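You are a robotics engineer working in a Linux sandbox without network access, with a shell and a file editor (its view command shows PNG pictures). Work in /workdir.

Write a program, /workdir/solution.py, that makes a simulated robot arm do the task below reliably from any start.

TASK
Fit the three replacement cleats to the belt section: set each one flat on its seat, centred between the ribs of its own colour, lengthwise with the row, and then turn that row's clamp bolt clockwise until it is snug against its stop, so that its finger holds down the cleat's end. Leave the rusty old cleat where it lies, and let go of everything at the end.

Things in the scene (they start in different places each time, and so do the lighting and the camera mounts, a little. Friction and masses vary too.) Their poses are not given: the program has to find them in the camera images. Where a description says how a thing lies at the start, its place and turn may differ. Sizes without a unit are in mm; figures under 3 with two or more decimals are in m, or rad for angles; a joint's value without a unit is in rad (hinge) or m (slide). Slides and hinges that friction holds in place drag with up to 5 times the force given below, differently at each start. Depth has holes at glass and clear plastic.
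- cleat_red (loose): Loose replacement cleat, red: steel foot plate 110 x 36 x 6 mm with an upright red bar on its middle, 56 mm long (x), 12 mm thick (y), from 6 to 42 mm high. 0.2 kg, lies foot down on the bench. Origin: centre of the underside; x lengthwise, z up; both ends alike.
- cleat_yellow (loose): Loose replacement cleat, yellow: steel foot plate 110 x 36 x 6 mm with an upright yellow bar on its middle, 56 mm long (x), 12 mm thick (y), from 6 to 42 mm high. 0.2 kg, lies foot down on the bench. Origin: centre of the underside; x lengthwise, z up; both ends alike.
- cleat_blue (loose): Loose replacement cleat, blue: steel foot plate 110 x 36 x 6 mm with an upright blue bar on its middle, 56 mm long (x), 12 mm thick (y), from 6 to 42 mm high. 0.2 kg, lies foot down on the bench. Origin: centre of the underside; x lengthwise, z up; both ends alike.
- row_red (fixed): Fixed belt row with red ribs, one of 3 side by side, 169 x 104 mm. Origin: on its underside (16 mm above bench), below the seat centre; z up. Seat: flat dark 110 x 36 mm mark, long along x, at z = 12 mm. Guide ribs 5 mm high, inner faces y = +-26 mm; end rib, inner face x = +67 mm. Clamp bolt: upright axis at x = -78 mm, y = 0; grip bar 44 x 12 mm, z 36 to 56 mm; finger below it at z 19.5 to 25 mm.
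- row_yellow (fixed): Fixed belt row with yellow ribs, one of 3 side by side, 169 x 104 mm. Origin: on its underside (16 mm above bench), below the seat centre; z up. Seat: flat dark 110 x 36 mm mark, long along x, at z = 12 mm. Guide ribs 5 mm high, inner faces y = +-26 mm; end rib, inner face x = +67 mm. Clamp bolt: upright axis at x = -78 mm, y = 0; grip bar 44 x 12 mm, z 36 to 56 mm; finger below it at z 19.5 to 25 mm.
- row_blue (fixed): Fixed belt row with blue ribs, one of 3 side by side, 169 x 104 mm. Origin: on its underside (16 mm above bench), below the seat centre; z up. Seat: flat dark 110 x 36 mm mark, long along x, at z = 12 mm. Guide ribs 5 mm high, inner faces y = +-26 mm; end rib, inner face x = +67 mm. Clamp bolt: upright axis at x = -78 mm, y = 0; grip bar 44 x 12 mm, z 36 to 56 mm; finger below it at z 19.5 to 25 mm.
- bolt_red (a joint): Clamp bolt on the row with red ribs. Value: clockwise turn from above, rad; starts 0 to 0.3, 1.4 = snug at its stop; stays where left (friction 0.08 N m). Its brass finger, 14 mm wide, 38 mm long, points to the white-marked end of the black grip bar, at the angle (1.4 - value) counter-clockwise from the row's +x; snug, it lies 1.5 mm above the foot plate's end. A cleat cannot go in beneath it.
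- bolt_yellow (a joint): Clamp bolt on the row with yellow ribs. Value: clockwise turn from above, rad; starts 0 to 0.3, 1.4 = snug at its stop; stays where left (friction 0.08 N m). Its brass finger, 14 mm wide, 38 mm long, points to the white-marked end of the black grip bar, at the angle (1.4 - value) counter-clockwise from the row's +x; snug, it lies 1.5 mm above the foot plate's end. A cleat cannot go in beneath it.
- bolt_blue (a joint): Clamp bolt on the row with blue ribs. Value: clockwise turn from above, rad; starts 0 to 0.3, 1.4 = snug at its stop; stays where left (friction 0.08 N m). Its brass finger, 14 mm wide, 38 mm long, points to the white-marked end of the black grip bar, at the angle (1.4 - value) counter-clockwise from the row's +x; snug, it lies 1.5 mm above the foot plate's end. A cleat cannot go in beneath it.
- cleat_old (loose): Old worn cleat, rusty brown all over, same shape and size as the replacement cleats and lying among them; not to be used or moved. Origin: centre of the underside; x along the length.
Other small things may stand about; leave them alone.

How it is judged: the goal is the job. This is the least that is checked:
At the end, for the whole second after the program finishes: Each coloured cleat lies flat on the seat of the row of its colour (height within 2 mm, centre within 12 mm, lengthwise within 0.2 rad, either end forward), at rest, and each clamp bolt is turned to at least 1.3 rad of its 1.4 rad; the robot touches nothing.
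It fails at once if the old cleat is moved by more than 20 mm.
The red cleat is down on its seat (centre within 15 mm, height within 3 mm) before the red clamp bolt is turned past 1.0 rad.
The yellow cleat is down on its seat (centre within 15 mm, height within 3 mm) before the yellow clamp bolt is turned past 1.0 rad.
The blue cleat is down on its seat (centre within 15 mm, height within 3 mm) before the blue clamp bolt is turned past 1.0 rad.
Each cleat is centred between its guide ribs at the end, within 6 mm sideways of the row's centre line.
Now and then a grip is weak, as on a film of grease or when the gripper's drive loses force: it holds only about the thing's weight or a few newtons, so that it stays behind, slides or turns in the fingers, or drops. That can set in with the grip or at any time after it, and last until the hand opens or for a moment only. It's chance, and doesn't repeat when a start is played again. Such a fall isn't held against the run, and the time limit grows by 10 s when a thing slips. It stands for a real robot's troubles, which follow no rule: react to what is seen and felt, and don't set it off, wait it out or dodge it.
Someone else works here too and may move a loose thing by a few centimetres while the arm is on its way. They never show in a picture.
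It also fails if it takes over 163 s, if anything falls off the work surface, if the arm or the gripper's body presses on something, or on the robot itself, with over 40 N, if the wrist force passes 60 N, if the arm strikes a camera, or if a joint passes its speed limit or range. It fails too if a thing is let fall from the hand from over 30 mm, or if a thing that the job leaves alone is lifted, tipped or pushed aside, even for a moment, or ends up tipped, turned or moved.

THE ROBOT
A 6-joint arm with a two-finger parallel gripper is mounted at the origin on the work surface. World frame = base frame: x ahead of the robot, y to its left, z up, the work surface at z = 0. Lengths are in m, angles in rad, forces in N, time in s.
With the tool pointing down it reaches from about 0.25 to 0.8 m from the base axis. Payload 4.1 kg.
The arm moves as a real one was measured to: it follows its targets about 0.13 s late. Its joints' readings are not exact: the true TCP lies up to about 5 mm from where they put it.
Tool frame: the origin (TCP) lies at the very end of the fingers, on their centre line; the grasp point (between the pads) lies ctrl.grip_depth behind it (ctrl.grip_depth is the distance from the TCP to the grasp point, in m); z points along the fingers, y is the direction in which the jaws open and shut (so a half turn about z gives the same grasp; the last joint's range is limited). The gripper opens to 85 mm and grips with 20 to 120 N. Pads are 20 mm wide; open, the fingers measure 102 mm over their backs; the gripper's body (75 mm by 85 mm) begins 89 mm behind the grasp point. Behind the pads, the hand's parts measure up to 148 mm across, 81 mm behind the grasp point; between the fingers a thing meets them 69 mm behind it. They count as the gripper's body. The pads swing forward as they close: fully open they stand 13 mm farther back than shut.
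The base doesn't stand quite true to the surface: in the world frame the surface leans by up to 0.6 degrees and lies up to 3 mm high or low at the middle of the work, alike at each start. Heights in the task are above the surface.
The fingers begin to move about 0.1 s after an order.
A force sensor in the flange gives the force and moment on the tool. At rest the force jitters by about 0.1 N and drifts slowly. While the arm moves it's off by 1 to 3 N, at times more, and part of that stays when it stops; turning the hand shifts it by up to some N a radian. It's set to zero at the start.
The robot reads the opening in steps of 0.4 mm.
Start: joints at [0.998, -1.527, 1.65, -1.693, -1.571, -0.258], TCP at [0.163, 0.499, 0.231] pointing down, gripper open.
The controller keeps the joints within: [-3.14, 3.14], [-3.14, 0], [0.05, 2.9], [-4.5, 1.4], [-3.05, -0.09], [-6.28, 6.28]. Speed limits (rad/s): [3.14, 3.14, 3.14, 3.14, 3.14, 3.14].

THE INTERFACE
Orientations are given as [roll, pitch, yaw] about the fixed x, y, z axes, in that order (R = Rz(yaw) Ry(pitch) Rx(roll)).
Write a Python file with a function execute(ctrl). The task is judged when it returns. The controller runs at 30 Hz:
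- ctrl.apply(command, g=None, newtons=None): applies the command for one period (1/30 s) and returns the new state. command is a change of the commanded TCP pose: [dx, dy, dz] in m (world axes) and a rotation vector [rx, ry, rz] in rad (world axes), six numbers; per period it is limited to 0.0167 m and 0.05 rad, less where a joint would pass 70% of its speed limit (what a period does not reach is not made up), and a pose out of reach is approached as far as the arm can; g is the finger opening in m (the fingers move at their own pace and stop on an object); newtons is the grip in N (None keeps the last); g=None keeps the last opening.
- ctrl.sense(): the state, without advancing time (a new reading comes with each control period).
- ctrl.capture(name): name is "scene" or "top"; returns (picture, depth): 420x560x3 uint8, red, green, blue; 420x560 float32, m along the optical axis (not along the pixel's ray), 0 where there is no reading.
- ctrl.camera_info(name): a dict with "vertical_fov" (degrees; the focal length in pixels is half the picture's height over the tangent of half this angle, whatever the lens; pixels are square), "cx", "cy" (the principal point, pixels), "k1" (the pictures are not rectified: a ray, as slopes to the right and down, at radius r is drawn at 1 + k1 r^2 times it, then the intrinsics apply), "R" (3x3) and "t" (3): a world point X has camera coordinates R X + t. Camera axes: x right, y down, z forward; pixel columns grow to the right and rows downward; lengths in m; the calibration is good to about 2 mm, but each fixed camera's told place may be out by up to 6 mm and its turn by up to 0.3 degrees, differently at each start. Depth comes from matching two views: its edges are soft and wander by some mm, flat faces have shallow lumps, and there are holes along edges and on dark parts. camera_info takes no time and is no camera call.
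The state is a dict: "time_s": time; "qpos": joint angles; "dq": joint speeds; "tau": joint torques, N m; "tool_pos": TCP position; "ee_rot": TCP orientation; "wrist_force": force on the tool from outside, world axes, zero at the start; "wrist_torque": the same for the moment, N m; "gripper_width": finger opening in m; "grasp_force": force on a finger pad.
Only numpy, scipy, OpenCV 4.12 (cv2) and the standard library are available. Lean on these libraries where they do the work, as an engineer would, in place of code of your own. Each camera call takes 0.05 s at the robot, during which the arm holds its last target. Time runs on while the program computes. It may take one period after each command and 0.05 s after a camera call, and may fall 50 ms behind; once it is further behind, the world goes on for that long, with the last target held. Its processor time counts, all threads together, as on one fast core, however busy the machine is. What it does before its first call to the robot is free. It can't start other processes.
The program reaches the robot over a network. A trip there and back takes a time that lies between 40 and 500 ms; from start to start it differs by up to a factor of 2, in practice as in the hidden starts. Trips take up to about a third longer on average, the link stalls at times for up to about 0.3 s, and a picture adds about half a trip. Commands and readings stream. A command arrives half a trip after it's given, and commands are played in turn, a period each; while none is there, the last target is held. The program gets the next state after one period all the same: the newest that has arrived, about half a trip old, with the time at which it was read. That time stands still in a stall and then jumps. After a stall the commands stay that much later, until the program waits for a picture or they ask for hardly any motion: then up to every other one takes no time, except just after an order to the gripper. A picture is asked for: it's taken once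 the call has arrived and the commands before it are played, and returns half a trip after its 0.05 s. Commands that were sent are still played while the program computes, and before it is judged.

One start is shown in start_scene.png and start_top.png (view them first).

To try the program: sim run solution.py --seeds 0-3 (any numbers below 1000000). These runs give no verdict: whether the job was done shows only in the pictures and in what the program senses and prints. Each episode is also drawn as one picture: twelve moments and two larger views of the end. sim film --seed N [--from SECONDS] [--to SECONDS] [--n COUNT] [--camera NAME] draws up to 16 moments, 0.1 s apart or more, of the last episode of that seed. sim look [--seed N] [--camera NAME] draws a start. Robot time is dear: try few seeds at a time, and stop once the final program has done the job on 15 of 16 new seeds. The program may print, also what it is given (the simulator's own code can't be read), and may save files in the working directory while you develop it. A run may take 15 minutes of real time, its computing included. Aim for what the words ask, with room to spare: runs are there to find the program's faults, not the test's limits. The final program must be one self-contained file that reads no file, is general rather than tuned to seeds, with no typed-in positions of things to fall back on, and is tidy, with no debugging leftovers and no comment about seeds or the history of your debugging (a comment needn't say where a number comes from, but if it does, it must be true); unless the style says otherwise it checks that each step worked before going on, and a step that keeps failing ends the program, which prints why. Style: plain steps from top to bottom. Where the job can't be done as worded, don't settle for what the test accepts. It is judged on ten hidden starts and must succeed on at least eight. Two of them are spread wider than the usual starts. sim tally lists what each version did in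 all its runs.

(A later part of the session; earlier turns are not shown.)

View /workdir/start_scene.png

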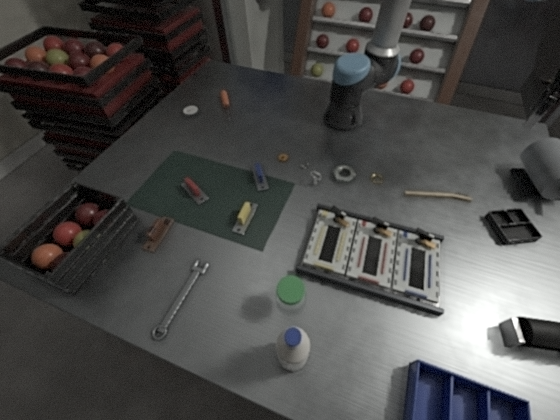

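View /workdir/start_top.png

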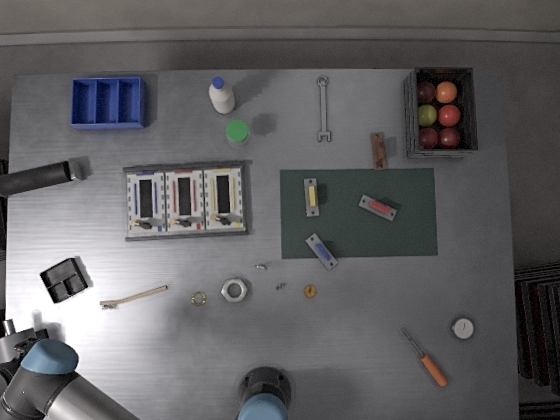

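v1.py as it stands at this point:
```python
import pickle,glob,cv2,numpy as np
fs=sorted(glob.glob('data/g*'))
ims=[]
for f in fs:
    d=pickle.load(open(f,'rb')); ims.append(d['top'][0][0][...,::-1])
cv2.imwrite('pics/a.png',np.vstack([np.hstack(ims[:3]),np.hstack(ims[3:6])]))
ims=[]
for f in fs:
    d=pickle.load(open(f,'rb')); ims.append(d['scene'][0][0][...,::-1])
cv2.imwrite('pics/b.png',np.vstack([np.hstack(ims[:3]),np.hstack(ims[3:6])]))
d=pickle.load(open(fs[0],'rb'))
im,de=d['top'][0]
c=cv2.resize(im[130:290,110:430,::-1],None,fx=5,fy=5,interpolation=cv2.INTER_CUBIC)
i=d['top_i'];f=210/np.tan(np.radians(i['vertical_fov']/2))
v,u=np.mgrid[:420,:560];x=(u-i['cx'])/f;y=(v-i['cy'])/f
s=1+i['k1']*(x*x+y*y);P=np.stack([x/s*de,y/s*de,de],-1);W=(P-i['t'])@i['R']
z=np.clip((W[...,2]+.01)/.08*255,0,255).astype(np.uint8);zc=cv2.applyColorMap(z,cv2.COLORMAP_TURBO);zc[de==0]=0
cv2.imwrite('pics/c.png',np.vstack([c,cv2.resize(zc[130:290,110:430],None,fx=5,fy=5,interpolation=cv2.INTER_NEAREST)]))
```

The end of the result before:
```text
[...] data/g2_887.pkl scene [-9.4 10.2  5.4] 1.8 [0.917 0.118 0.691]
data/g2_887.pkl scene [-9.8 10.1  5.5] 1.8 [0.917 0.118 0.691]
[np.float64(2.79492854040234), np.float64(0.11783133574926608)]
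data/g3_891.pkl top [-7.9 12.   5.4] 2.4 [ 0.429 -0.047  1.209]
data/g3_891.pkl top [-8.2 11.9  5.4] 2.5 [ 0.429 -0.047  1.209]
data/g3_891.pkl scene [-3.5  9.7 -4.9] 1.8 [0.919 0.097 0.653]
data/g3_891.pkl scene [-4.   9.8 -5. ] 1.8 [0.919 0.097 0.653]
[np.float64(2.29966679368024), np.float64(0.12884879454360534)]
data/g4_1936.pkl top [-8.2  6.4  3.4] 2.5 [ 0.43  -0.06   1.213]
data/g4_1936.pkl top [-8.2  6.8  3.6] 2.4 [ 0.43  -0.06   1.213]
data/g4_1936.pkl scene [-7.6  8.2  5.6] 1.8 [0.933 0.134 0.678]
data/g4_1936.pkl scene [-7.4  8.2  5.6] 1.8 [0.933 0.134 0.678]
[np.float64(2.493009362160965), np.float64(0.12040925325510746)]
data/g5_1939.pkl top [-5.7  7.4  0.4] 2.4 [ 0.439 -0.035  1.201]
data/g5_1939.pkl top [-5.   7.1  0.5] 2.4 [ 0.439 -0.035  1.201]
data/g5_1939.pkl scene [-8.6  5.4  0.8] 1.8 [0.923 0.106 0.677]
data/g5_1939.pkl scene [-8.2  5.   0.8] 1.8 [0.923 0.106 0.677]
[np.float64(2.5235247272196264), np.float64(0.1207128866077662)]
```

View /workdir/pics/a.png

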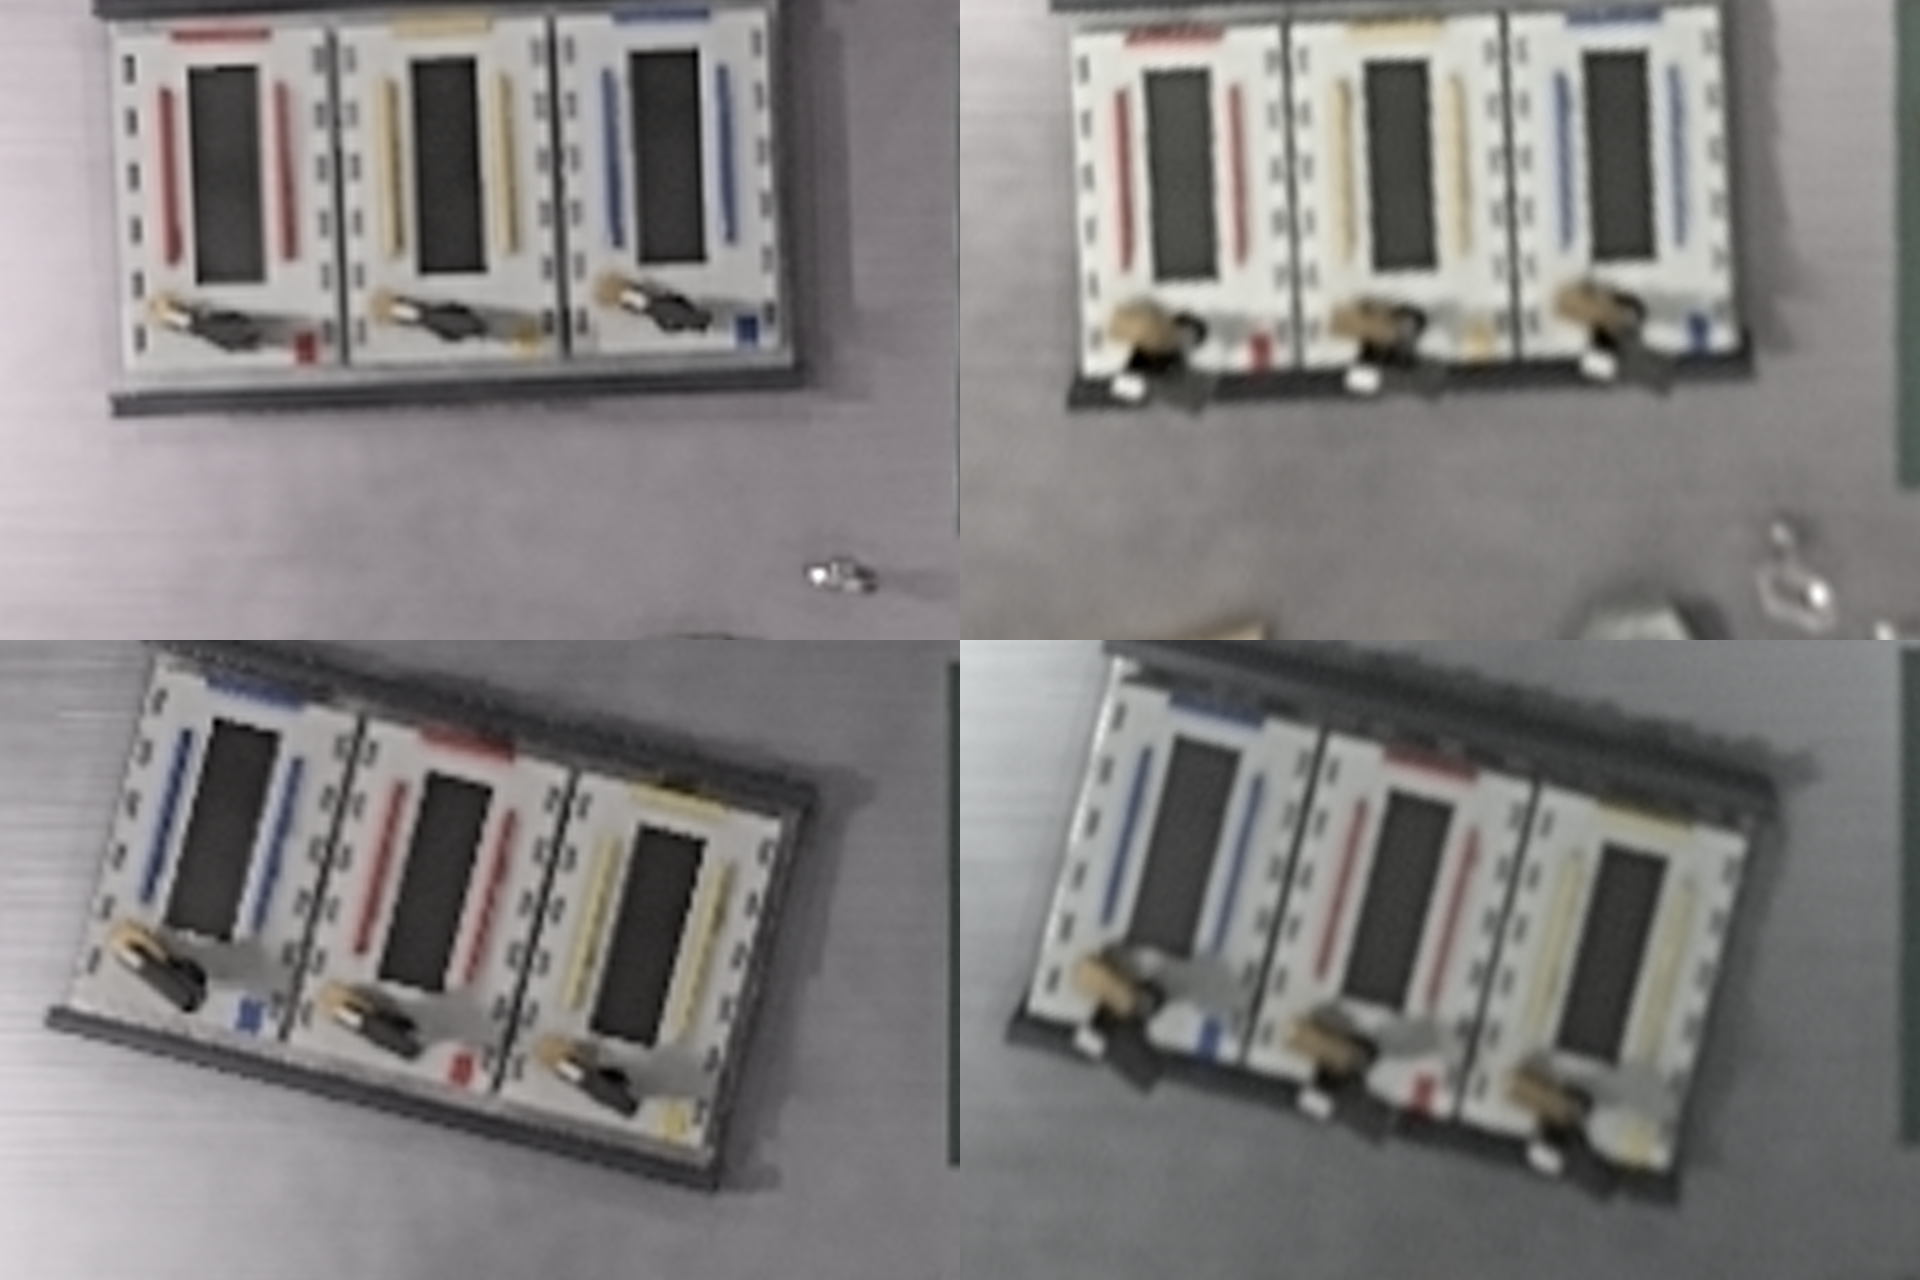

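```bash
cd /workdir; cat > per.py <<'E'
import cv2
import numpy as np
from scipy import ndimage
from scipy.optimize import least_squares
from scipy.spatial.transform import Rotation
from scipy.special import expit

cv2.setNumThreads(1)

COLOURS = ("red", "yellow", "blue")
HUE = {"red": 108, "yellow": 165, "blue": -18}  # direction in the (Cb, Cr) plane, degrees

# Geometry in m; heights are above the bench.
SEAT_Z = 0.028
ROW_PITCH = 0.110
BOLT_X = -0.078
BOLT_TOP = 0.072
BOLT_TRAVEL = 1.4
CLEAT_TOP = 0.042


class Failure(Exception):
    """A step that cannot be completed."""


def rot_z(angle):
    c, s = np.cos(angle), np.sin(angle)
    return np.array([[c, -s, 0], [s, c, 0], [0, 0, 1]])


def wrap(angle, period=np.pi):
    return (angle + period / 2) % period - period / 2


def to_world(pose, points):
    """Points of a body at pose (x, y, z, yaw), in the frame the pose is given in."""
    return np.asarray(points, float) @ rot_z(pose[3]).T + pose[:3]


def to_local(pose, points):
    return (np.asarray(points, float) - pose[:3]) @ rot_z(pose[3])


class Camera:
    """A fixed camera, levelled so that the bench is the plane z = 0."""

    def __init__(self, info, depth):
        self.R, self.t, self.k1 = np.array(info["R"]), np.array(info["t"]), info["k1"]
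        rows, cols = depth.shape
        self.focal = rows / 2 / np.tan(np.radians(info["vertical_fov"]) / 2)
        self.centre = np.array([info["cx"], info["cy"]])
        drawn = (np.dstack(np.meshgrid(np.arange(cols), np.arange(rows))) - self.centre) / self.focal
        slopes = drawn
        for _ in range(4):
            slopes = drawn / (1 + self.k1 * (slopes ** 2).sum(-1, keepdims=True))
        self.rays = np.dstack([slopes, np.ones(depth.shape)])

        points = self.cloud(depth)[::3, ::3].reshape(-1, 3)
        reach = np.hypot(points[:, 0], points[:, 1])
        points = points[(reach < 0.8) & (points[:, 0] > 0.15) & (abs(points[:, 2]) < 0.025)]
        middle = points.mean(0) * [1, 1, 0]
        design = np.c_[(points - middle)[:, :2], np.ones(len(points))]
        plane = np.array([0, 0, np.median(points[:, 2])])
        for band in (0.010, 0.006, 0.004, 0.004):
            near = abs(design @ plane - points[:, 2]) < band
            plane = np.linalg.lstsq(design[near], points[near, 2], rcond=None)[0]
        self.move_frame(Rotation.from_rotvec([plane[1], -plane[0], 0]).as_matrix(), middle,
                        middle + [0, 0, plane[2]])

    def move_frame(self, turn, new, old):
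        """Change frame so that the point so far called `old` is called `new`."""
        self.t = self.t + self.R @ (old - turn @ new)
        self.R = self.R @ turn

    @property
    def place(self):
        return -self.t @ self.R

    def cloud(self, depth):
        return (self.rays * np.where(depth > 0, depth, np.nan)[..., None] - self.t) @ self.R

    def project(self, points):
        local = points @ self.R.T + self.t
        slopes = local[..., :2] / local[..., 2:]
        return slopes * (1 + self.k1 * (slopes ** 2).sum(-1, keepdims=True)) * self.focal + self.centre


class Picture:
    def __init__(self, camera, rgb, depth):
        self.camera = camera
        self.ycc = cv2.cvtColor(rgb, cv2.COLOR_RGB2YCrCb).astype(np.float32) - np.float32([0, 128, 128])
        self.points = camera.cloud(depth)

    def sample(self, layer, points):
        """Values of an image layer where the given grid of points is drawn."""
        pixels = self.camera.project(points).astype(np.float32)
        return cv2.remap(layer.astype(np.float32), pixels, None, cv2.INTER_LINEAR)

    def tint(self, colour):
        """Per pixel, how strongly it shows the colour, relative to its brightness."""
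        hue = np.radians(HUE[colour])
        light, cr, cb = np.moveaxis(cv2.blur(self.ycc, (2, 2), anchor=(0, 0)) * 0 + self.ycc, -1, 0)
        along = cb * np.cos(hue) + cr * np.sin(hue)
        across = cr * np.cos(hue) - cb * np.sin(hue)
        return (along - 2 * abs(across)) / (light + 30)
E
cat > v3.py <<'E'
import pickle,glob
from per import *
import matplotlib; matplotlib.use('Agg'); import matplotlib.pyplot as plt
fig,ax=plt.subplots(3,4,figsize=(20,14))
for j,f in enumerate(sorted(glob.glob('data/g*'))):
    d=pickle.load(open(f,'rb'))
    for k,n in enumerate(('top','scene')):
        rgb,de=d[n][0];p=Picture(Camera(d[n+'_i'],de),rgb,de);W=p.points
        m=(W[...,2]>.02)&(W[...,2]<.05)&(W[...,0]>.25)&(W[...,0]<.66)&(W[...,1]<.05)&(W[...,1]>-.5)
        y=p.ycc[m];a=ax.flat[2*j+k];a.scatter(y[:,2]/(y[:,0]+30),y[:,1]/(y[:,0]+30),c=rgb[m]/255,s=12);a.set_xlim(-.4,.6);a.set_ylim(-.3,.7);a.grid()
plt.tight_layout();plt.savefig('pics/a.png',dpi=80)
E
python3 v3.py
```

View /workdir/pics/a.png

```text
Traceback (most recent call last):
  File "/workdir/v3.py", line 3, in <module>
    import matplotlib; matplotlib.use('Agg'); import matplotlib.pyplot as plt
    ^^^^^^^^^^^^^^^^^
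ModuleNotFoundError: No module named 'matplotlib'
```

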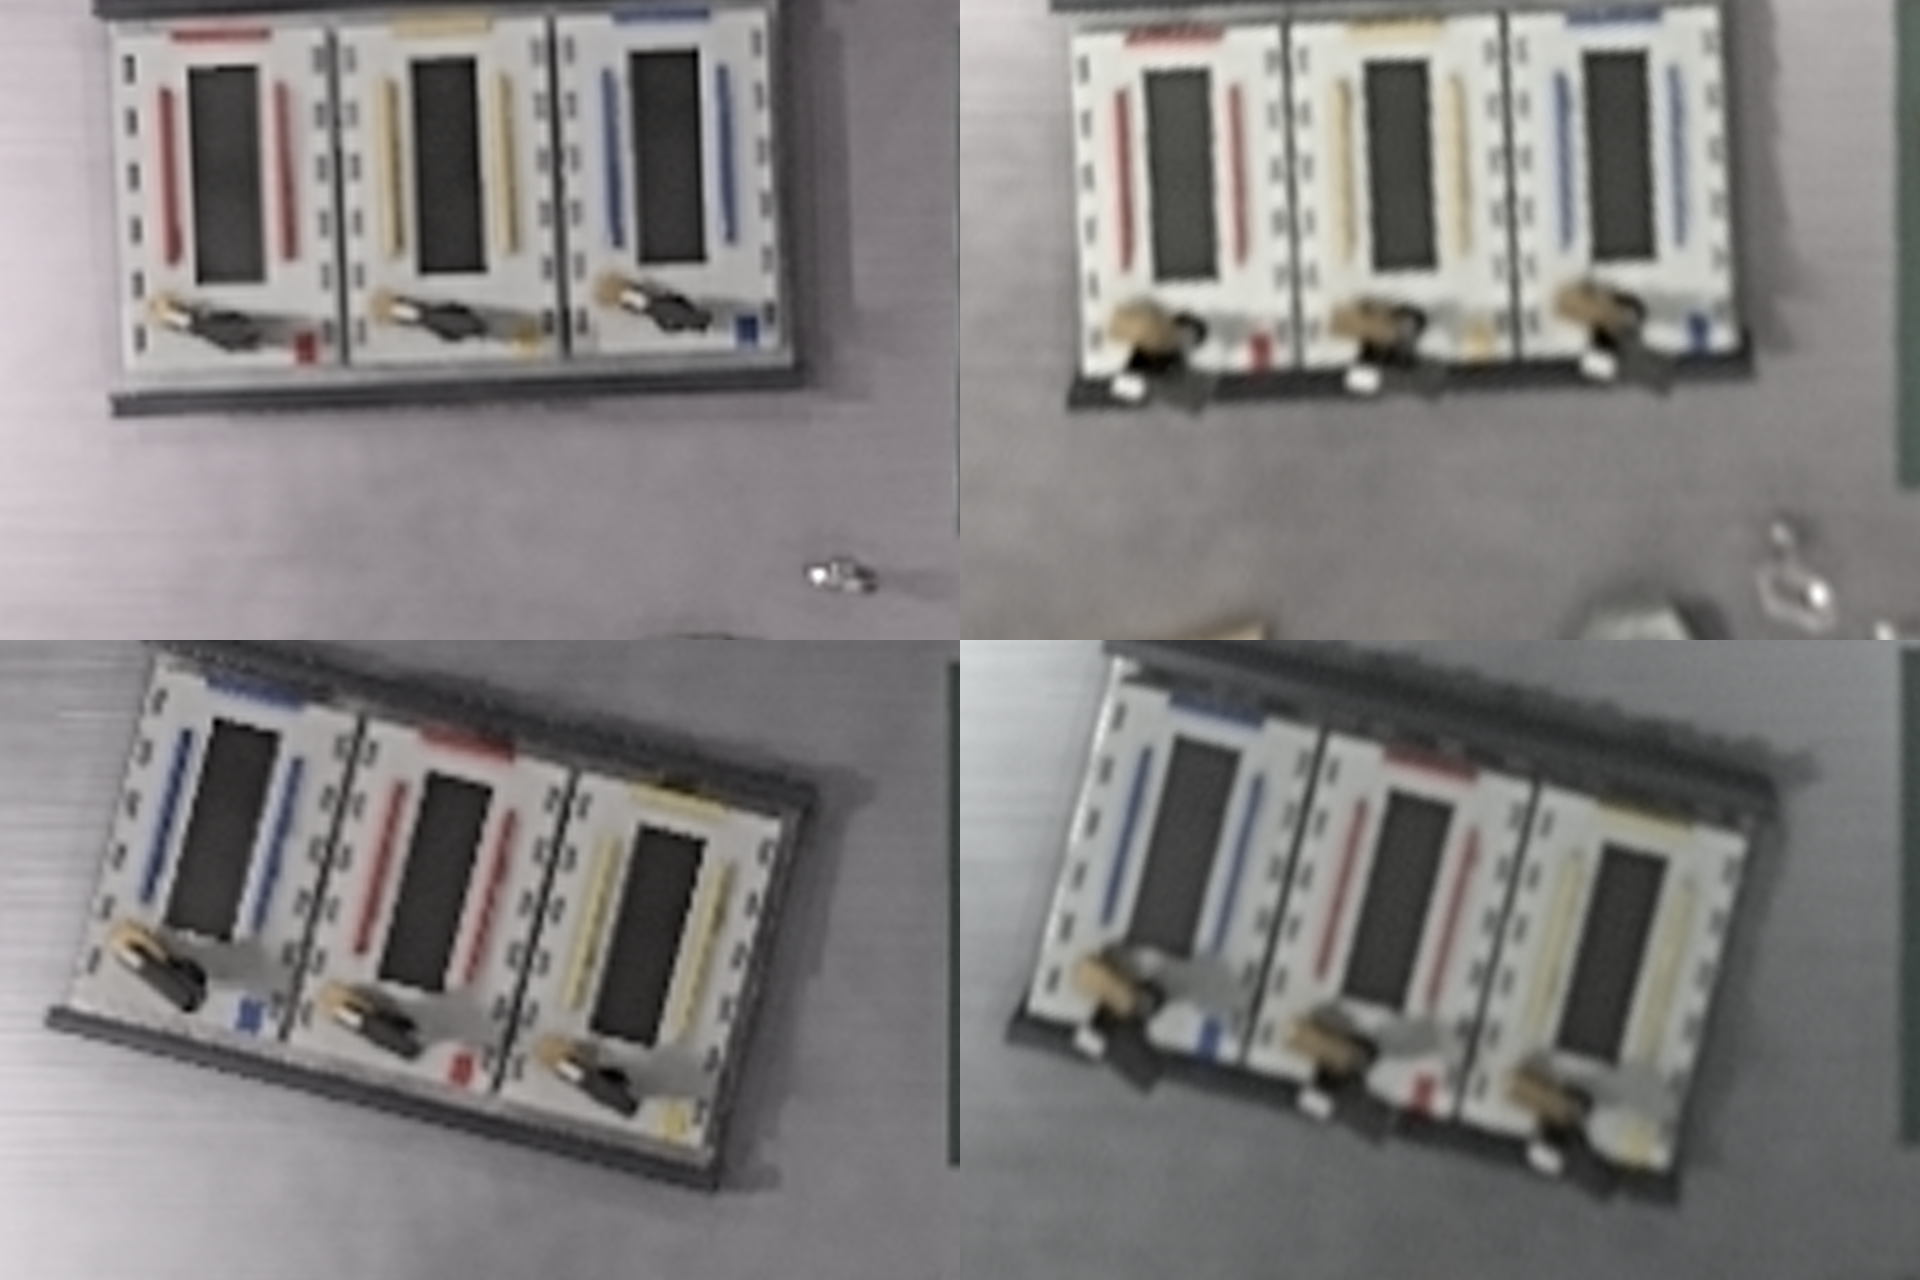

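```bash
cd /workdir; cat > v3.py <<'E'
import pickle,glob
from per import *
T=[]
for j,f in enumerate(sorted(glob.glob('data/g*'))):
    d=pickle.load(open(f,'rb'))
    for k,n in enumerate(('top','scene')):
        rgb,de=d[n][0];p=Picture(Camera(d[n+'_i'],de),rgb,de);W=p.points
        m=(W[...,2]>.02)&(W[...,2]<.05)&(W[...,0]>.25)&(W[...,0]<.66)&(W[...,1]<.05)&(W[...,1]>-.5)
        y=p.ycc[m];a=np.full((400,400,3),255,np.uint8)
        for g in range(0,400,40): a[g]=220;a[:,g]=220
        a[280]=0;a[:,160]=0
        for q,c in zip(y,rgb[m]): cv2.circle(a,(int(160+400*q[2]/(q[0]+30)),int(280-400*q[1]/(q[0]+30))),2,[int(v) for v in c[::-1]],-1)
        T.append(a)
cv2.imwrite('pics/a.png',np.vstack([np.hstack(T[i:i+4]) for i in (0,4,8)]))
E
python3 v3.py
```

View /workdir/pics/a.png

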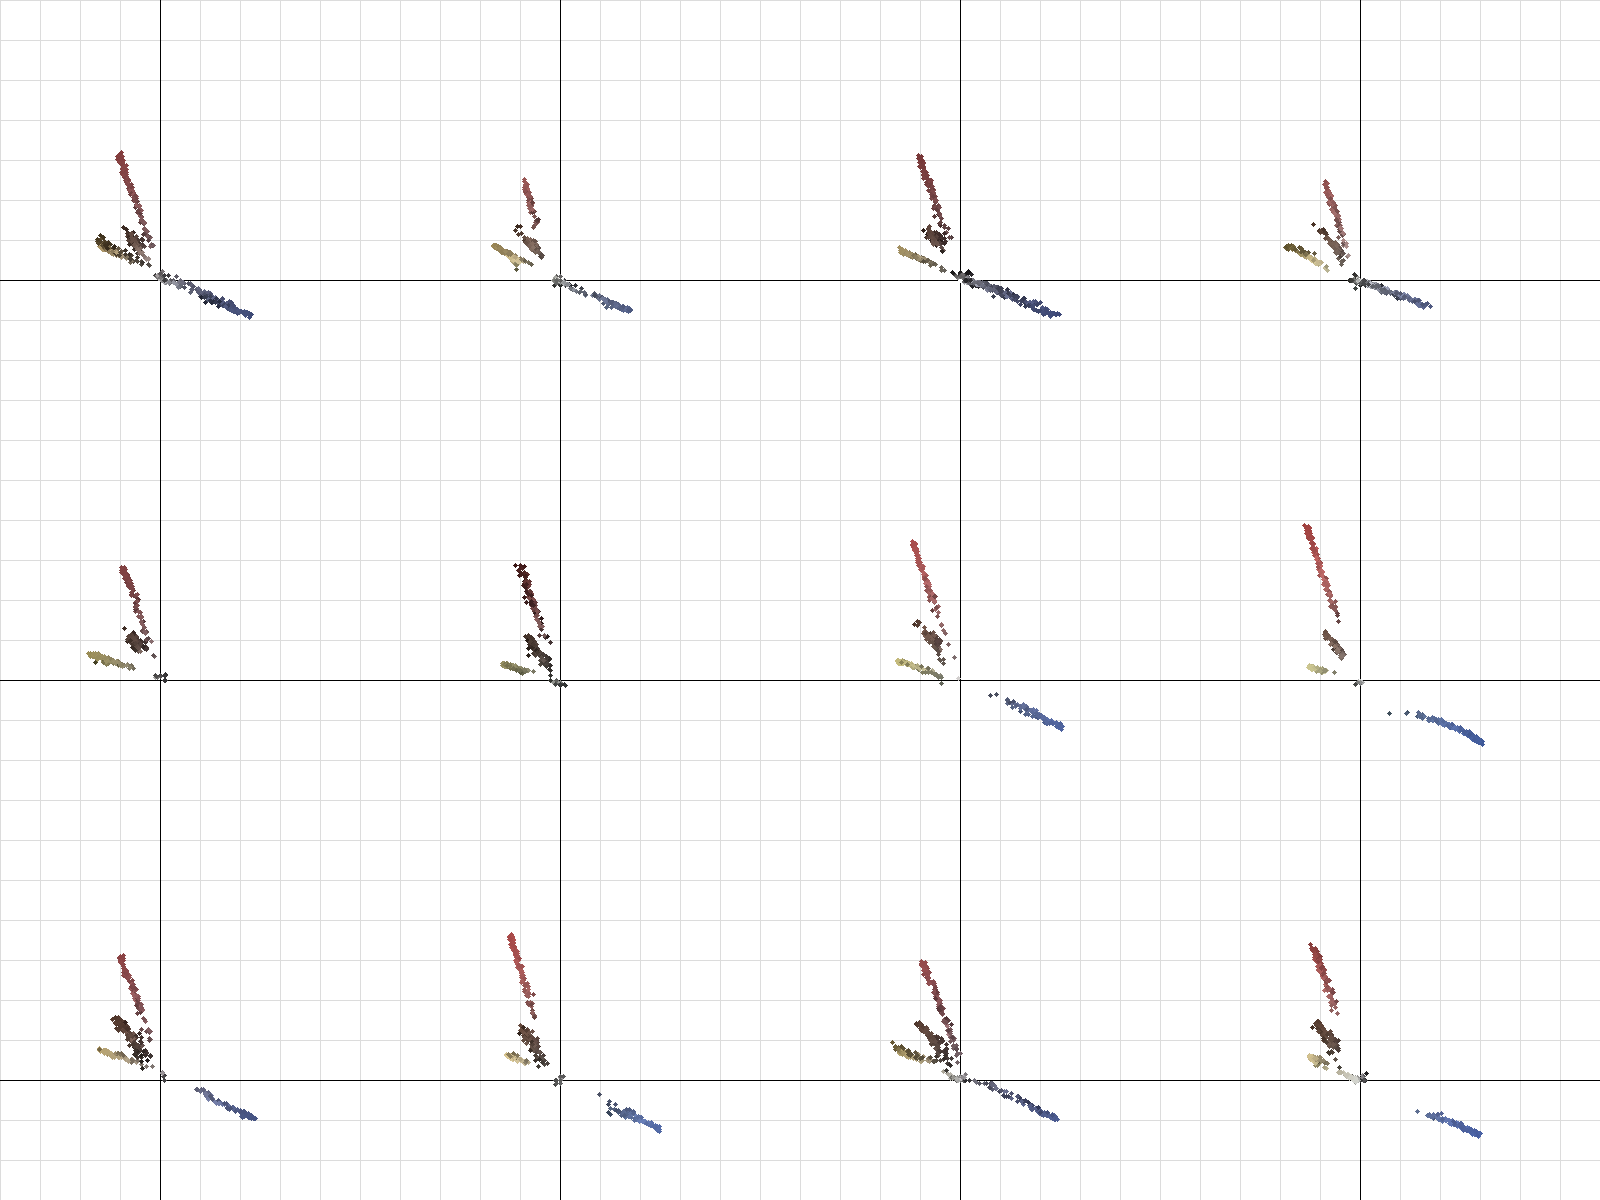

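```bash
cd /workdir; python3 - <<'E'
s=open('per.py').read()
s=s[:s.index('class Picture')].replace('"yellow": 165, "blue": -18','"yellow": 160, "blue": -22')
s+='''class Picture:
    """One capture: brightness and chroma, and a point in space for each pixel."""

    def __init__(self, camera, rgb, depth):
        self.camera = camera
        self.points = camera.cloud(depth)
        self.height = np.nan_to_num(self.points[..., 2])
        bench = (abs(self.points[..., 2]) < 0.005)[::4, ::4]
        grey = np.median(rgb[::4, ::4][bench], axis=0)
        balanced = rgb * (grey.mean() / grey).astype(np.float32)
        self.ycc = cv2.cvtColor(balanced, cv2.COLOR_RGB2YCrCb) - np.float32([0, 0.5, 0.5])

    def sample(self, layer, points):
        """Values of an image layer where a 2-D grid of points is drawn."""
        pixels = self.camera.project(points).astype(np.float32)
        return cv2.remap(layer.astype(np.float32), pixels, None, cv2.INTER_LINEAR)

    def tint(self, colour):
        """How strongly each pixel shows the colour."""
        hue = np.radians(HUE[colour])
        cr, cb = self.ycc[..., 1], self.ycc[..., 2]
        return cb * np.cos(hue) + cr * np.sin(hue) - 2 * abs(cr * np.cos(hue) - cb * np.sin(hue))


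def grid(xs, ys, z):
    x, y = np.meshgrid(xs, ys, indexing="ij")
    return np.dstack([x, y, np.full_like(x, z)])


def box(x, y, z):
    """Corners of a box, or of a flat rectangle, from the values of each coordinate."""
    return np.array([(a, b, c) for a in np.atleast_1d(x) for b in np.atleast_1d(y) for c in np.atleast_1d(z)])


def disc(x, radius, z):
    return np.array([(x + radius * np.cos(a), radius * np.sin(a), c)
                     for a in np.arange(8) * np.pi / 4 for c in np.atleast_1d(z)])


# Models: (paint, corners of a convex part), drawn in this order.
ROW = [("seat", box((-.055, .055), (-.018, .018), 0)),
       ("rib", box((-.045, .045), (.026, .031), (0, .005))),
       ("rib", box((-.045, .045), (-.031, -.026), (0, .005)))]
CLEAT = [("edge", box((-.055, .055), (-.018, .018), (0, .006))),
         ("plate", box((-.055, .055), (-.018, .018), .006)),
         ("hole", disc(.044, .005, .006)),
         ("hole", disc(-.044, .005, .006)),
         ("bar side", box((-.028, .028), (-.006, .006), (.006, .042))),
         ("bar top", box((-.028, .028), (-.006, .006), .042))]
BOLT = [("post", disc(0, .010, (0, .008))),
        ("finger", box((0, .038), (-.007, .007), (.0075, .013))),
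        ("post", disc(0, .006, (.013, .024))),
        ("grip side", box((-.022, .022), (-.006, .006), (.024, .044))),
        ("grip top", box((-.022, .022), (-.006, .006), .044)),
        ("mark", box((.013, .022), (-.006, .006), .044))]


def placed(model, pose):
    return [(paint, to_world(pose, corners)) for paint, corners in model]


def coverage(camera, corners, pixels, blur=0.3):
    """The share of each pixel that a convex part covers."""
    drawn = camera.project(corners)
    outline = drawn[cv2.convexHull(drawn.astype(np.float32), returnPoints=False).ravel()]
    edges = np.roll(outline, -1, axis=0) - outline
    inward = edges[:, ::-1] * [-1, 1] / np.linalg.norm(edges, axis=1, keepdims=True)
    return expit((inward @ pixels.T - (inward * outline).sum(1)[:, None]).min(0) / blur)


class Patch:
    """The pixels that show a region, to be compared with a drawing of a model."""

    def __init__(self, picture, region):
        self.camera = picture.camera
        mask = np.zeros(picture.height.shape, np.uint8)
        cv2.fillConvexPoly(mask, cv2.convexHull(self.camera.project(region).round().astype(np.int32)), 1)
        self.pixels = np.argwhere(mask)[:, ::-1].astype(float)
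        self.values = picture.ycc[mask > 0] * [1, 2, 2]

    def misfit(self, parts):
        """Drawing minus picture, with each paint's shade chosen to fit best."""
        paints = list(dict.fromkeys(paint for paint, _ in parts))
        layers = np.zeros((len(paints) + 1, len(self.pixels)))
        layers[-1] = 1
        for paint, corners in parts:
            share = coverage(self.camera, corners, self.pixels)
            layers *= 1 - share
            layers[paints.index(paint)] += share
        shades = np.linalg.solve(layers @ layers.T + 1e-3 * np.eye(len(layers)), layers @ self.values)
        return (layers.T @ shades - self.values).ravel()


def fit(patches, draw, steps):
    """The small changes (one per entry of `steps`, their scale) for which `draw` matches the patches best."""
    def misfit(u):
        parts = draw((u - 1) * steps)
        error = np.concatenate([patch.misfit(parts) for patch in patches])
        return error / (1 + (error / 15) ** 2) ** 0.25
    result = least_squares(misfit, np.ones(len(steps)), diff_step=0.01, xtol=0.005, ftol=1e-4, max_nfev=15)
    return (result.x - 1) * steps


def fit_row(picture, row):
    patch = Patch(picture, to_world(row, box((-.040, .064), (-.039, .039), 0)))
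    basis = np.eye(4)[[0, 1, 3]]
    return row + fit([patch], lambda d: placed(ROW, row + d @ basis), np.array([.005, .005, .1])) @ basis


def find_rows(picture):
    """Pose of each row's seat, by colour."""
    cell = 0.004
    xs, ys = np.arange(0.05, 0.95, cell), np.arange(-0.75, 0.75, cell)
    plan = grid(xs, ys, SEAT_Z)
    light = picture.sample(cv2.GaussianBlur(picture.ycc[..., 0], None, 0.7), plan)
    light *= picture.sample(abs(picture.height - SEAT_Z) < 0.014, plan) * 0.5 + 0.5
    span = np.arange(-40, 41) * cell
    best = (0, None)
    for yaw in np.arange(-np.pi / 2, np.pi / 2, np.pi / 36):
        x, y, _ = np.moveaxis(grid(span, span, 0) @ rot_z(yaw), -1, 0)
        face = (abs(x) < 0.072) & (abs(y) < 0.155)
        seats = (abs(x) < 0.055) & (abs(wrap(y, ROW_PITCH)) < 0.018) & face
        kernel = np.where(seats, -1 / seats.sum(), face / (face & ~seats).sum()).astype(np.float32)
        _, score, _, (j, i) = cv2.minMaxLoc(cv2.filter2D(np.log(light + 10), -1, kernel))
        if score > best[0]:
            best = (score, np.array([xs[i], ys[j], SEAT_Z, yaw]))
    score, belt = best
    if score < 0.4:
        raise Failure("the belt section is not in view")
    across = np.arange(-0.13, 0.13, 0.003)
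    ends = [picture.sample(picture.height, to_world(belt, grid([x], across, 0.04))).mean() for x in (BOLT_X, -BOLT_X)]
    if ends[1] > ends[0]:
        belt[3] = wrap(belt[3] + np.pi, 2 * np.pi)

    rows = np.array([fit_row(picture, np.r_[to_world(belt, [0, k * ROW_PITCH, 0]), belt[3]]) for k in (-1, 0, 1)])
    line = rows[2] - rows[0]
    rows[:, 3] = np.arctan2(-line[0], line[1])
    ribs = grid(np.arange(-0.04, 0.04, 0.003), [-0.0285, 0.0285], 0.005)
    match = np.array([[picture.sample(tint, to_world(row, ribs)).mean() for row in rows]
                      for tint in map(picture.tint, COLOURS)])
    return dict(zip(COLOURS, rows[linear_sum_assignment(match, maximize=True)[1]]))


def spot_cleat(picture, colour, rows):
    """Rough pose of the cleat from its raised, coloured bar; None if nothing looks like it."""
    belt = np.mean(list(rows.values()), axis=0)
    tint = picture.tint(colour)
    shown = (tint > 6) & (picture.height > 0.018) & (picture.height < 0.12)
    points = picture.points[shown]
    local = to_local(belt, points)
    on_belt = (abs(local[:, 0]) < 0.11) & (abs(local[:, 1]) < 0.18)
    shown[shown] = (points[:, 0] > 0.1) & (np.hypot(points[:, 0], points[:, 1]) < 0.85) & ~(on_belt & (points[:, 2] < 0.047))
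    labels, count = ndimage.label(ndimage.binary_closing(shown) | shown, np.ones((3, 3)))
    best = (0, None)
    for label in np.flatnonzero(np.bincount(labels[shown], minlength=count + 1) >= 20):
        blob = (labels == label) & shown
        points = picture.points[blob]
        middle = points.mean(0)
        variance, axes = np.linalg.eigh(np.cov(points[:, :2].T))
        width, length = np.sqrt(12 * variance)
        top = np.percentile(points[:, 2], 80)
        if DEBUG: print('   ',colour,len(points),middle.round(3),round(width,3),round(length,3),round(top,3),tint[blob].mean().round(1))
        if 0.035 < length < 0.078 and width < 0.028 and tint[blob].mean() > best[0]:
            best = (tint[blob].mean(), np.array([*middle[:2], top - CLEAT_TOP, np.arctan2(axes[1, 1], axes[0, 1])]))
    return best[1]


def fit_cleat(pictures, pose, behind=(), free=(0, 1, 3)):
    region = to_world(pose, box((-.063, .063), (-.026, .026), (0, .03)))
    basis = np.eye(4)[list(free)]
    change = fit([Patch(picture, region) for picture in pictures],
                 lambda d: list(behind) + placed(CLEAT, pose + d @ basis), basis @ [.005, .005, .005, .1])
    return pose + change @ basis


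def bolt_pose(row, value):
    return np.r_[to_world(row, [BOLT_X, 0, 0]), row[3] + BOLT_TRAVEL - value]


def read_bolt(pictures, row, behind=()):
    """How far the row's bolt is turned."""
    region = to_world(bolt_pose(row, BOLT_TRAVEL), np.r_[box((-.012, .042), (-.02, .04), 0.005), disc(0, .028, .044)])
    patches = [Patch(picture, region) for picture in pictures]
    def draw(value):
        return placed(ROW, row) + list(behind) + placed(BOLT, bolt_pose(row, value))
    rough = min(np.linspace(0, BOLT_TRAVEL, 8), key=lambda v: sum(abs(p.misfit(draw(v))).sum() for p in patches))
    return rough + fit(patches, lambda d: draw(rough + d[0]), np.array([0.2]))[0]
DEBUG=0
'''
s=s.replace('import least_squares','import least_squares, linear_sum_assignment')
open('per.py','w').write(s)
E
cat > v4.py <<'E'
import pickle,glob,time,per
from per import *
np.set_printoptions(precision=4,suppress=True,linewidth=150)
per.DEBUG=1
for j,f in enumerate(sorted(glob.glob('data/g*'))):
    d=pickle.load(open(f,'rb'));print(f)
    for k,n in enumerate(('top','scene')):
        t=time.time()
        rgb,de=d[n][0];p=Picture(Camera(d[n+'_i'],de),rgb,de);t1=time.time()
        rows=find_rows(p);t2=time.time();R=np.array(list(rows.values()))
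        print(n,R[:,:2].ravel(),R[0,3].round(4),'pitch',np.sort([np.linalg.norm(R[a,:2]-R[a-1,:2]) for a in range(3)]))
        print(' bolts',np.array([read_bolt([p],r) for r in R]));t3=time.time()
        for c in COLOURS:
            q=spot_cleat(p,c,rows)
            if q is None: print('NONE');continue
            z=q.copy();z[2]=0
            print(' ',c,q,fit_cleat([p],z))
        print(np.diff([t,t1,t2,t3,time.time()]))
E
OMP_NUM_THREADS=1 python3 v4.py
```

```text
data/g0_895.pkl
top [0.5621 0.3061 0.5661 0.1956 0.5704 0.0855] 0.0374 pitch [0.1102 0.1105 0.2207]
 bolts [0.2    0.0877 0.2151]
    red 52 [ 0.699 -0.47   0.063] 0.019 0.038 0.071 12.1
    red 145 [ 0.446 -0.406  0.028] 0.019 0.064 0.033 22.7
  red [ 0.446  -0.4059 -0.0086  0.9269] [ 0.4468 -0.4006  0.      0.9753]
    yellow 142 [ 0.616 -0.317  0.031] 0.02 0.059 0.036 19.1
  yellow [ 0.6159 -0.317  -0.0056  1.8164] [ 0.6159 -0.3134  0.      1.8367]
    blue 29 [0.773 0.346 0.03 ] 0.006 0.025 0.036 15.0
    blue 146 [ 0.564 -0.214  0.03 ] 0.019 0.06 0.036 15.5
  blue [ 0.5637 -0.2135 -0.0058  0.886 ] [ 0.5637 -0.2136  0.      0.8879]
[0.1487 0.4564 0.0703 0.1173]
scene [0.561  0.3087 0.5654 0.199  0.5701 0.0899] 0.0417 pitch [0.1092 0.1097 0.2189]
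 bolts [0.2876 0.2027 0.3192]
    red 85 [ 0.449 -0.394  0.03 ] 0.017 0.069 0.038 24.6
  red [ 0.4495 -0.394  -0.0044  0.9296] [ 0.4493 -0.3922  0.      0.9754]
    yellow 170 [ 0.619 -0.307  0.031] 0.024 0.061 0.038 22.0
  yellow [ 0.6188 -0.3065 -0.0045  1.7222] [ 0.6166 -0.306   0.      1.8284]
    blue 97 [ 0.564 -0.209  0.03 ] 0.015 0.062 0.036 18.1
    blue 43 [0.772 0.35  0.036] 0.007 0.028 0.044 14.8
  blue [ 0.5635 -0.209  -0.0061  0.8711] [ 0.566  -0.2063  0.      0.8865]
[0.0702 0.4407 0.09   0.121 ]
data/g1_888.pkl
top [0.5881 0.166  0.6108 0.2745 0.5658 0.058 ] -0.2052 pitch [0.1103 0.1108 0.2211]
 bolts [0.121  0.1598 0.1882]
    red 32 [ 0.703 -0.459  0.075] 0.023 0.035 0.085 9.8
    red 130 [ 0.623 -0.346  0.029] 0.02 0.058 0.036 23.8
    red 25 [ 0.106 -0.47   0.021] 0.011 0.024 0.024 7.3
  red [ 0.6231 -0.346  -0.0059  1.1866] [ 0.6235 -0.3416  0.      1.1114]
    yellow 117 [ 0.481 -0.316  0.028] 0.017 0.059 0.033 19.1
  yellow [ 0.4814 -0.3164 -0.0094  1.4265] [ 0.4787 -0.3118  0.      1.4271]
    blue 122 [ 0.594 -0.104  0.029] 0.02 0.053 0.035 19.3
  blue [ 0.5941 -0.104  -0.0073 -2.5714] [ 0.5954 -0.1025  0.     -2.6598]
[0.0603 0.3988 0.0798 0.1438]
scene [0.5772 0.1686 0.5996 0.2766 0.5547 0.0609] -0.2052 pitch [0.11   0.1103 0.2203]
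 bolts [0.1859 0.2029 0.2623]
    red 107 [ 0.613 -0.34   0.032] 0.017 0.067 0.039 23.8
  red [ 0.6128 -0.3399 -0.0029  1.1159] [ 0.6139 -0.3388  0.      1.1161]
    yellow 104 [ 0.468 -0.309  0.03 ] 0.02 0.066 0.037 20.0
  yellow [ 0.4684 -0.3092 -0.0048  1.2726] [ 0.4678 -0.3094  0.      1.4312]
    blue 95 [ 0.59  -0.098  0.03 ] 0.015 0.069 0.036 19.5
    blue 60 [0.768 0.354 0.032] 0.01 0.032 0.041 17.5
  blue [ 0.5896 -0.0976 -0.0059 -2.6363] [ 0.5856 -0.1004  0.     -2.6714]
[0.0667 0.4275 0.0713 0.1381]
data/g2_887.pkl
top [0.5273 0.2025 0.5008 0.0968 0.554  0.3088] -0.2459 pitch [0.109  0.1096 0.2186]
 bolts [0.1873 0.1702 0.2   ]
    red 71 [ 0.701 -0.462  0.064] 0.025 0.044 0.076 11.0
    red 119 [ 0.437 -0.131  0.027] 0.017 0.053 0.032 23.0
    red 78 [ 0.126 -0.492  0.024] 0.014 0.068 0.027 6.6
  red [ 0.4367 -0.1314 -0.0096  1.3965] [ 0.4348 -0.1323  0.      1.407 ]
    yellow 165 [ 0.429 -0.405  0.029] 0.022 0.061 0.036 22.4
  yellow [ 0.4293 -0.4053 -0.0059 -2.6522] [ 0.4287 -0.4056  0.     -2.7611]
    blue 144 [ 0.467 -0.521  0.028] 0.022 0.054 0.034 19.1
  blue [ 0.4673 -0.5207 -0.0084  2.489 ] [ 0.4633 -0.519   0.      2.5029]
[0.0605 0.3234 0.0514 0.108 ]
scene [0.3327 0.5777 0.3436 0.7996 0.3704 0.6883] 3.0925 pitch [0.1144 0.1168 0.2221]
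 bolts [0.4    0.     0.2257]
    red 34 [ 0.122 -0.493  0.023] 0.015 0.056 0.025 6.9
    red 126 [ 0.427 -0.134  0.031] 0.017 0.059 0.038 19.0
    red 35 [0.424 0.189 0.028] 0.016 0.021 0.029 10.2
    red 72 [0.517 0.174 0.031] 0.008 0.079 0.032 7.2
    red 97 [0.528 0.23  0.032] 0.009 0.082 0.033 7.8
    red 69 [0.587 0.186 0.029] 0.008 0.04 0.032 8.5
  red [ 0.4271 -0.1345 -0.0044  1.4712] [ 0.4252 -0.1347  0.      1.3961]
    yellow 110 [ 0.421 -0.408  0.031] 0.023 0.067 0.039 19.4
    yellow 35 [0.397 0.082 0.027] 0.017 0.027 0.029 9.7
    yellow 22 [0.432 0.135 0.04 ] 0.008 0.02 0.042 6.7
    yellow 114 [0.486 0.068 0.029] 0.013 0.078 0.03 8.7
    yellow 150 [0.499 0.123 0.029] 0.015 0.087 0.031 9.0
    yellow 29 [0.458 0.243 0.04 ] 0.011 0.021 0.042 7.0
    yellow 79 [0.558 0.079 0.027] 0.014 0.045 0.029 9.0
    yellow 59 [0.487 0.347 0.04 ] 0.015 0.025 0.042 7.9
  yellow [ 0.421  -0.4082 -0.003  -2.7216] [ 0.4185 -0.4114  0.     -2.7324]
    blue 129 [ 0.455 -0.527  0.029] 0.036 0.054 0.036 19.5
    blue 28 [0.45  0.296 0.028] 0.012 0.022 0.03 9.9
    blue 23 [0.556 0.277 0.031] 0.004 0.04 0.032 6.6
    blue 58 [0.557 0.336 0.031] 0.006 0.074 0.032 7.2
    blue 44 [0.615 0.292 0.031] 0.006 0.038 0.032 7.1
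    blue 81 [0.772 0.347 0.038] 0.009 0.035 0.045 10.4
  blue [ 0.5569  0.336  -0.0102  2.8904] [0.5641 0.3315 0.     2.9721]
[0.0496 0.3476 0.0349 0.1741]
data/g3_891.pkl
top [0.6364 0.197  0.5877 0.4106 0.612  0.3037] 0.2243 pitch [0.1095 0.1097 0.2192]
 bolts [0.2    0.0192 0.1437]
    red 124 [ 0.7   -0.46   0.058] 0.032 0.048 0.063 17.2
    red 130 [ 0.591 -0.325  0.028] 0.02 0.058 0.034 33.9
  red [ 0.5915 -0.3253 -0.008   2.8502] [ 0.5947 -0.3244  0.      2.9682]
    yellow 129 [ 0.425 -0.233  0.028] 0.017 0.061 0.034 22.3
  yellow [ 0.4253 -0.2331 -0.008   0.7889] [ 0.4231 -0.2314  0.      0.8393]
    blue 53 [0.765 0.36  0.03 ] 0.008 0.034 0.037 18.3
    blue 131 [ 0.555 -0.39   0.028] 0.018 0.059 0.035 24.1
  blue [ 0.5555 -0.3898 -0.0074  2.747 ] [ 0.5558 -0.388   0.      2.8107]
[0.06   0.3927 0.0679 0.1425]
scene [0.6422 0.1896 0.5932 0.4046 0.6178 0.2971] 0.224 pitch [0.1102 0.1103 0.2205]
 bolts [0.3417 0.0249 0.2084]
    red 188 [ 0.599 -0.336  0.031] 0.027 0.058 0.038 42.0
  red [ 0.5985 -0.3356 -0.0039  3.0673] [ 0.5996 -0.336   0.      2.9697]
    yellow 88 [ 0.429 -0.241  0.031] 0.019 0.066 0.038 23.1
  yellow [ 0.4291 -0.2408 -0.004   0.7945] [ 0.4272 -0.2416  0.      0.8263]
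    blue 171 [ 0.563 -0.401  0.032] 0.023 0.055 0.038 29.2
    blue 42 [0.774 0.344 0.035] 0.008 0.017 0.045 19.3
  blue [ 0.563  -0.4011 -0.0037  2.8929] [ 0.5611 -0.4005  0.      2.7943]
[0.058  0.4431 0.0735 0.1505]
data/g4_1936.pkl
top [0.5659 0.121  0.6128 0.3357 0.589  0.2279] -0.2149 pitch [0.1094 0.1104 0.2198]
 bolts [0.2826 0.1776 0.1992]
    red 123 [ 0.695 -0.47   0.062] 0.028 0.044 0.066 13.3
    red 133 [ 0.579 -0.374  0.027] 0.018 0.065 0.033 24.1
    red 42 [ 0.112 -0.493  0.021] 0.016 0.025 0.022 9.2
  red [ 0.5793 -0.3738 -0.009   2.4978] [ 0.5801 -0.3715  0.      2.5216]
    yellow 28 [0.549 0.365 0.056] 0.01 0.032 0.063 9.6
    yellow 103 [ 0.516 -0.009  0.028] 0.015 0.057 0.034 23.3
    yellow 22 [0.507 0.156 0.056] 0.014 0.018 0.062 12.1
  yellow [ 0.5157 -0.0092 -0.008   2.8573] [ 0.5131 -0.0117  0.      2.883 ]
    blue 54 [0.77  0.347 0.031] 0.011 0.035 0.036 16.3
    blue 104 [ 0.583 -0.247  0.027] 0.016 0.056 0.031 16.6
  blue [ 0.5835 -0.2467 -0.0109  2.9982] [ 0.584  -0.247   0.      2.9851]
[0.0722 0.3502 0.0599 0.1077]
scene [0.1681 0.7545 0.162  0.856  0.1536 0.6191] -0.0356 pitch [0.1016 0.1363 0.2371]
 bolts [0.     0.     1.2198]
    red 171 [ 0.587 -0.372  0.03 ] 0.034 0.057 0.038 37.1
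    red 26 [0.47  0.107 0.025] 0.012 0.025 0.027 11.0
    red 48 [0.577 0.15  0.031] 0.005 0.071 0.032 7.8
    red 45 [0.637 0.11  0.027] 0.004 0.037 0.03 8.5
  red [ 0.6369  0.1104 -0.0119  1.3576] [0.6332 0.1093 0.     1.3592]
    yellow 126 [ 0.516 -0.009  0.03 ] 0.02 0.064 0.037 26.5
    yellow 83 [0.508 0.157 0.038] 0.017 0.03 0.042 10.3
    yellow 106 [0.529 0.265 0.037] 0.019 0.031 0.042 10.2
    yellow 48 [0.519 0.322 0.028] 0.014 0.026 0.029 13.2
    yellow 116 [0.551 0.372 0.039] 0.014 0.034 0.042 11.4
    yellow 132 [0.61 0.31 0.03] 0.01 0.078 0.032 10.1
    yellow 151 [0.621 0.366 0.03 ] 0.01 0.083 0.032 11.4
    yellow 121 [0.682 0.325 0.028] 0.009 0.046 0.031 10.9
  yellow [ 0.5159 -0.0094 -0.0047  2.9383] [ 0.5142 -0.0094  0.      2.9118]
    blue 148 [ 0.59  -0.247  0.03 ] 0.024 0.058 0.037 22.9
    blue 80 [0.77  0.35  0.036] 0.011 0.034 0.044 16.9
  blue [ 0.5899 -0.247  -0.0045  3.0059] [ 0.5877 -0.2461  0.      3.006 ]
[0.0488 0.3336 0.032  0.1708]
data/g5_1939.pkl
top [0.6236 0.1953 0.6113 0.0863 0.6361 0.3048] -0.1131 pitch [0.1097 0.1102 0.2199]
 bolts [0.1111 0.2979 0.1502]
    red 74 [ 0.699 -0.467  0.062] 0.021 0.046 0.07 11.1
    red 139 [ 0.424 -0.155  0.027] 0.018 0.061 0.032 22.6
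    red 26 [ 0.106 -0.503  0.023] 0.014 0.015 0.025 8.6
  red [ 0.424  -0.1547 -0.0097  1.0858] [ 0.4242 -0.1541  0.      1.203 ]
    yellow 117 [ 0.577 -0.417  0.029] 0.018 0.058 0.034 23.3
  yellow [ 0.5774 -0.4169 -0.0076  1.2186] [ 0.5788 -0.4159  0.      1.2613]
    blue 101 [ 0.538 -0.146  0.027] 0.016 0.058 0.031 17.4
  blue [ 0.5381 -0.1464 -0.0111  2.0721] [ 0.541  -0.1457  0.      2.1302]
[0.0611 0.3969 0.0783 0.1303]
scene [0.6227 0.1947 0.611  0.0851 0.6346 0.3043] -0.107 pitch [0.1102 0.1103 0.2205]
 bolts [0.0992 0.1959 0.1392]
    red 103 [ 0.428 -0.157  0.03 ] 0.021 0.064 0.037 31.0
  red [ 0.4276 -0.1571 -0.0051  1.069 ] [ 0.4252 -0.1568  0.      1.1857]
    yellow 105 [ 0.584 -0.42   0.031] 0.018 0.067 0.038 23.4
    yellow 28 [0.548 0.103 0.058] 0.007 0.023 0.063 10.3
  yellow [ 0.5842 -0.4197 -0.0038  1.2386] [ 0.5821 -0.4198  0.      1.2527]
    blue 151 [ 0.544 -0.148  0.03 ] 0.022 0.053 0.038 28.9
    blue 55 [0.773 0.345 0.035] 0.009 0.029 0.044 19.9
  blue [ 0.544  -0.1482 -0.0042  2.0866] [ 0.5434 -0.1475  0.      2.1544]
[0.0615 0.4172 0.0711 0.1371]
```

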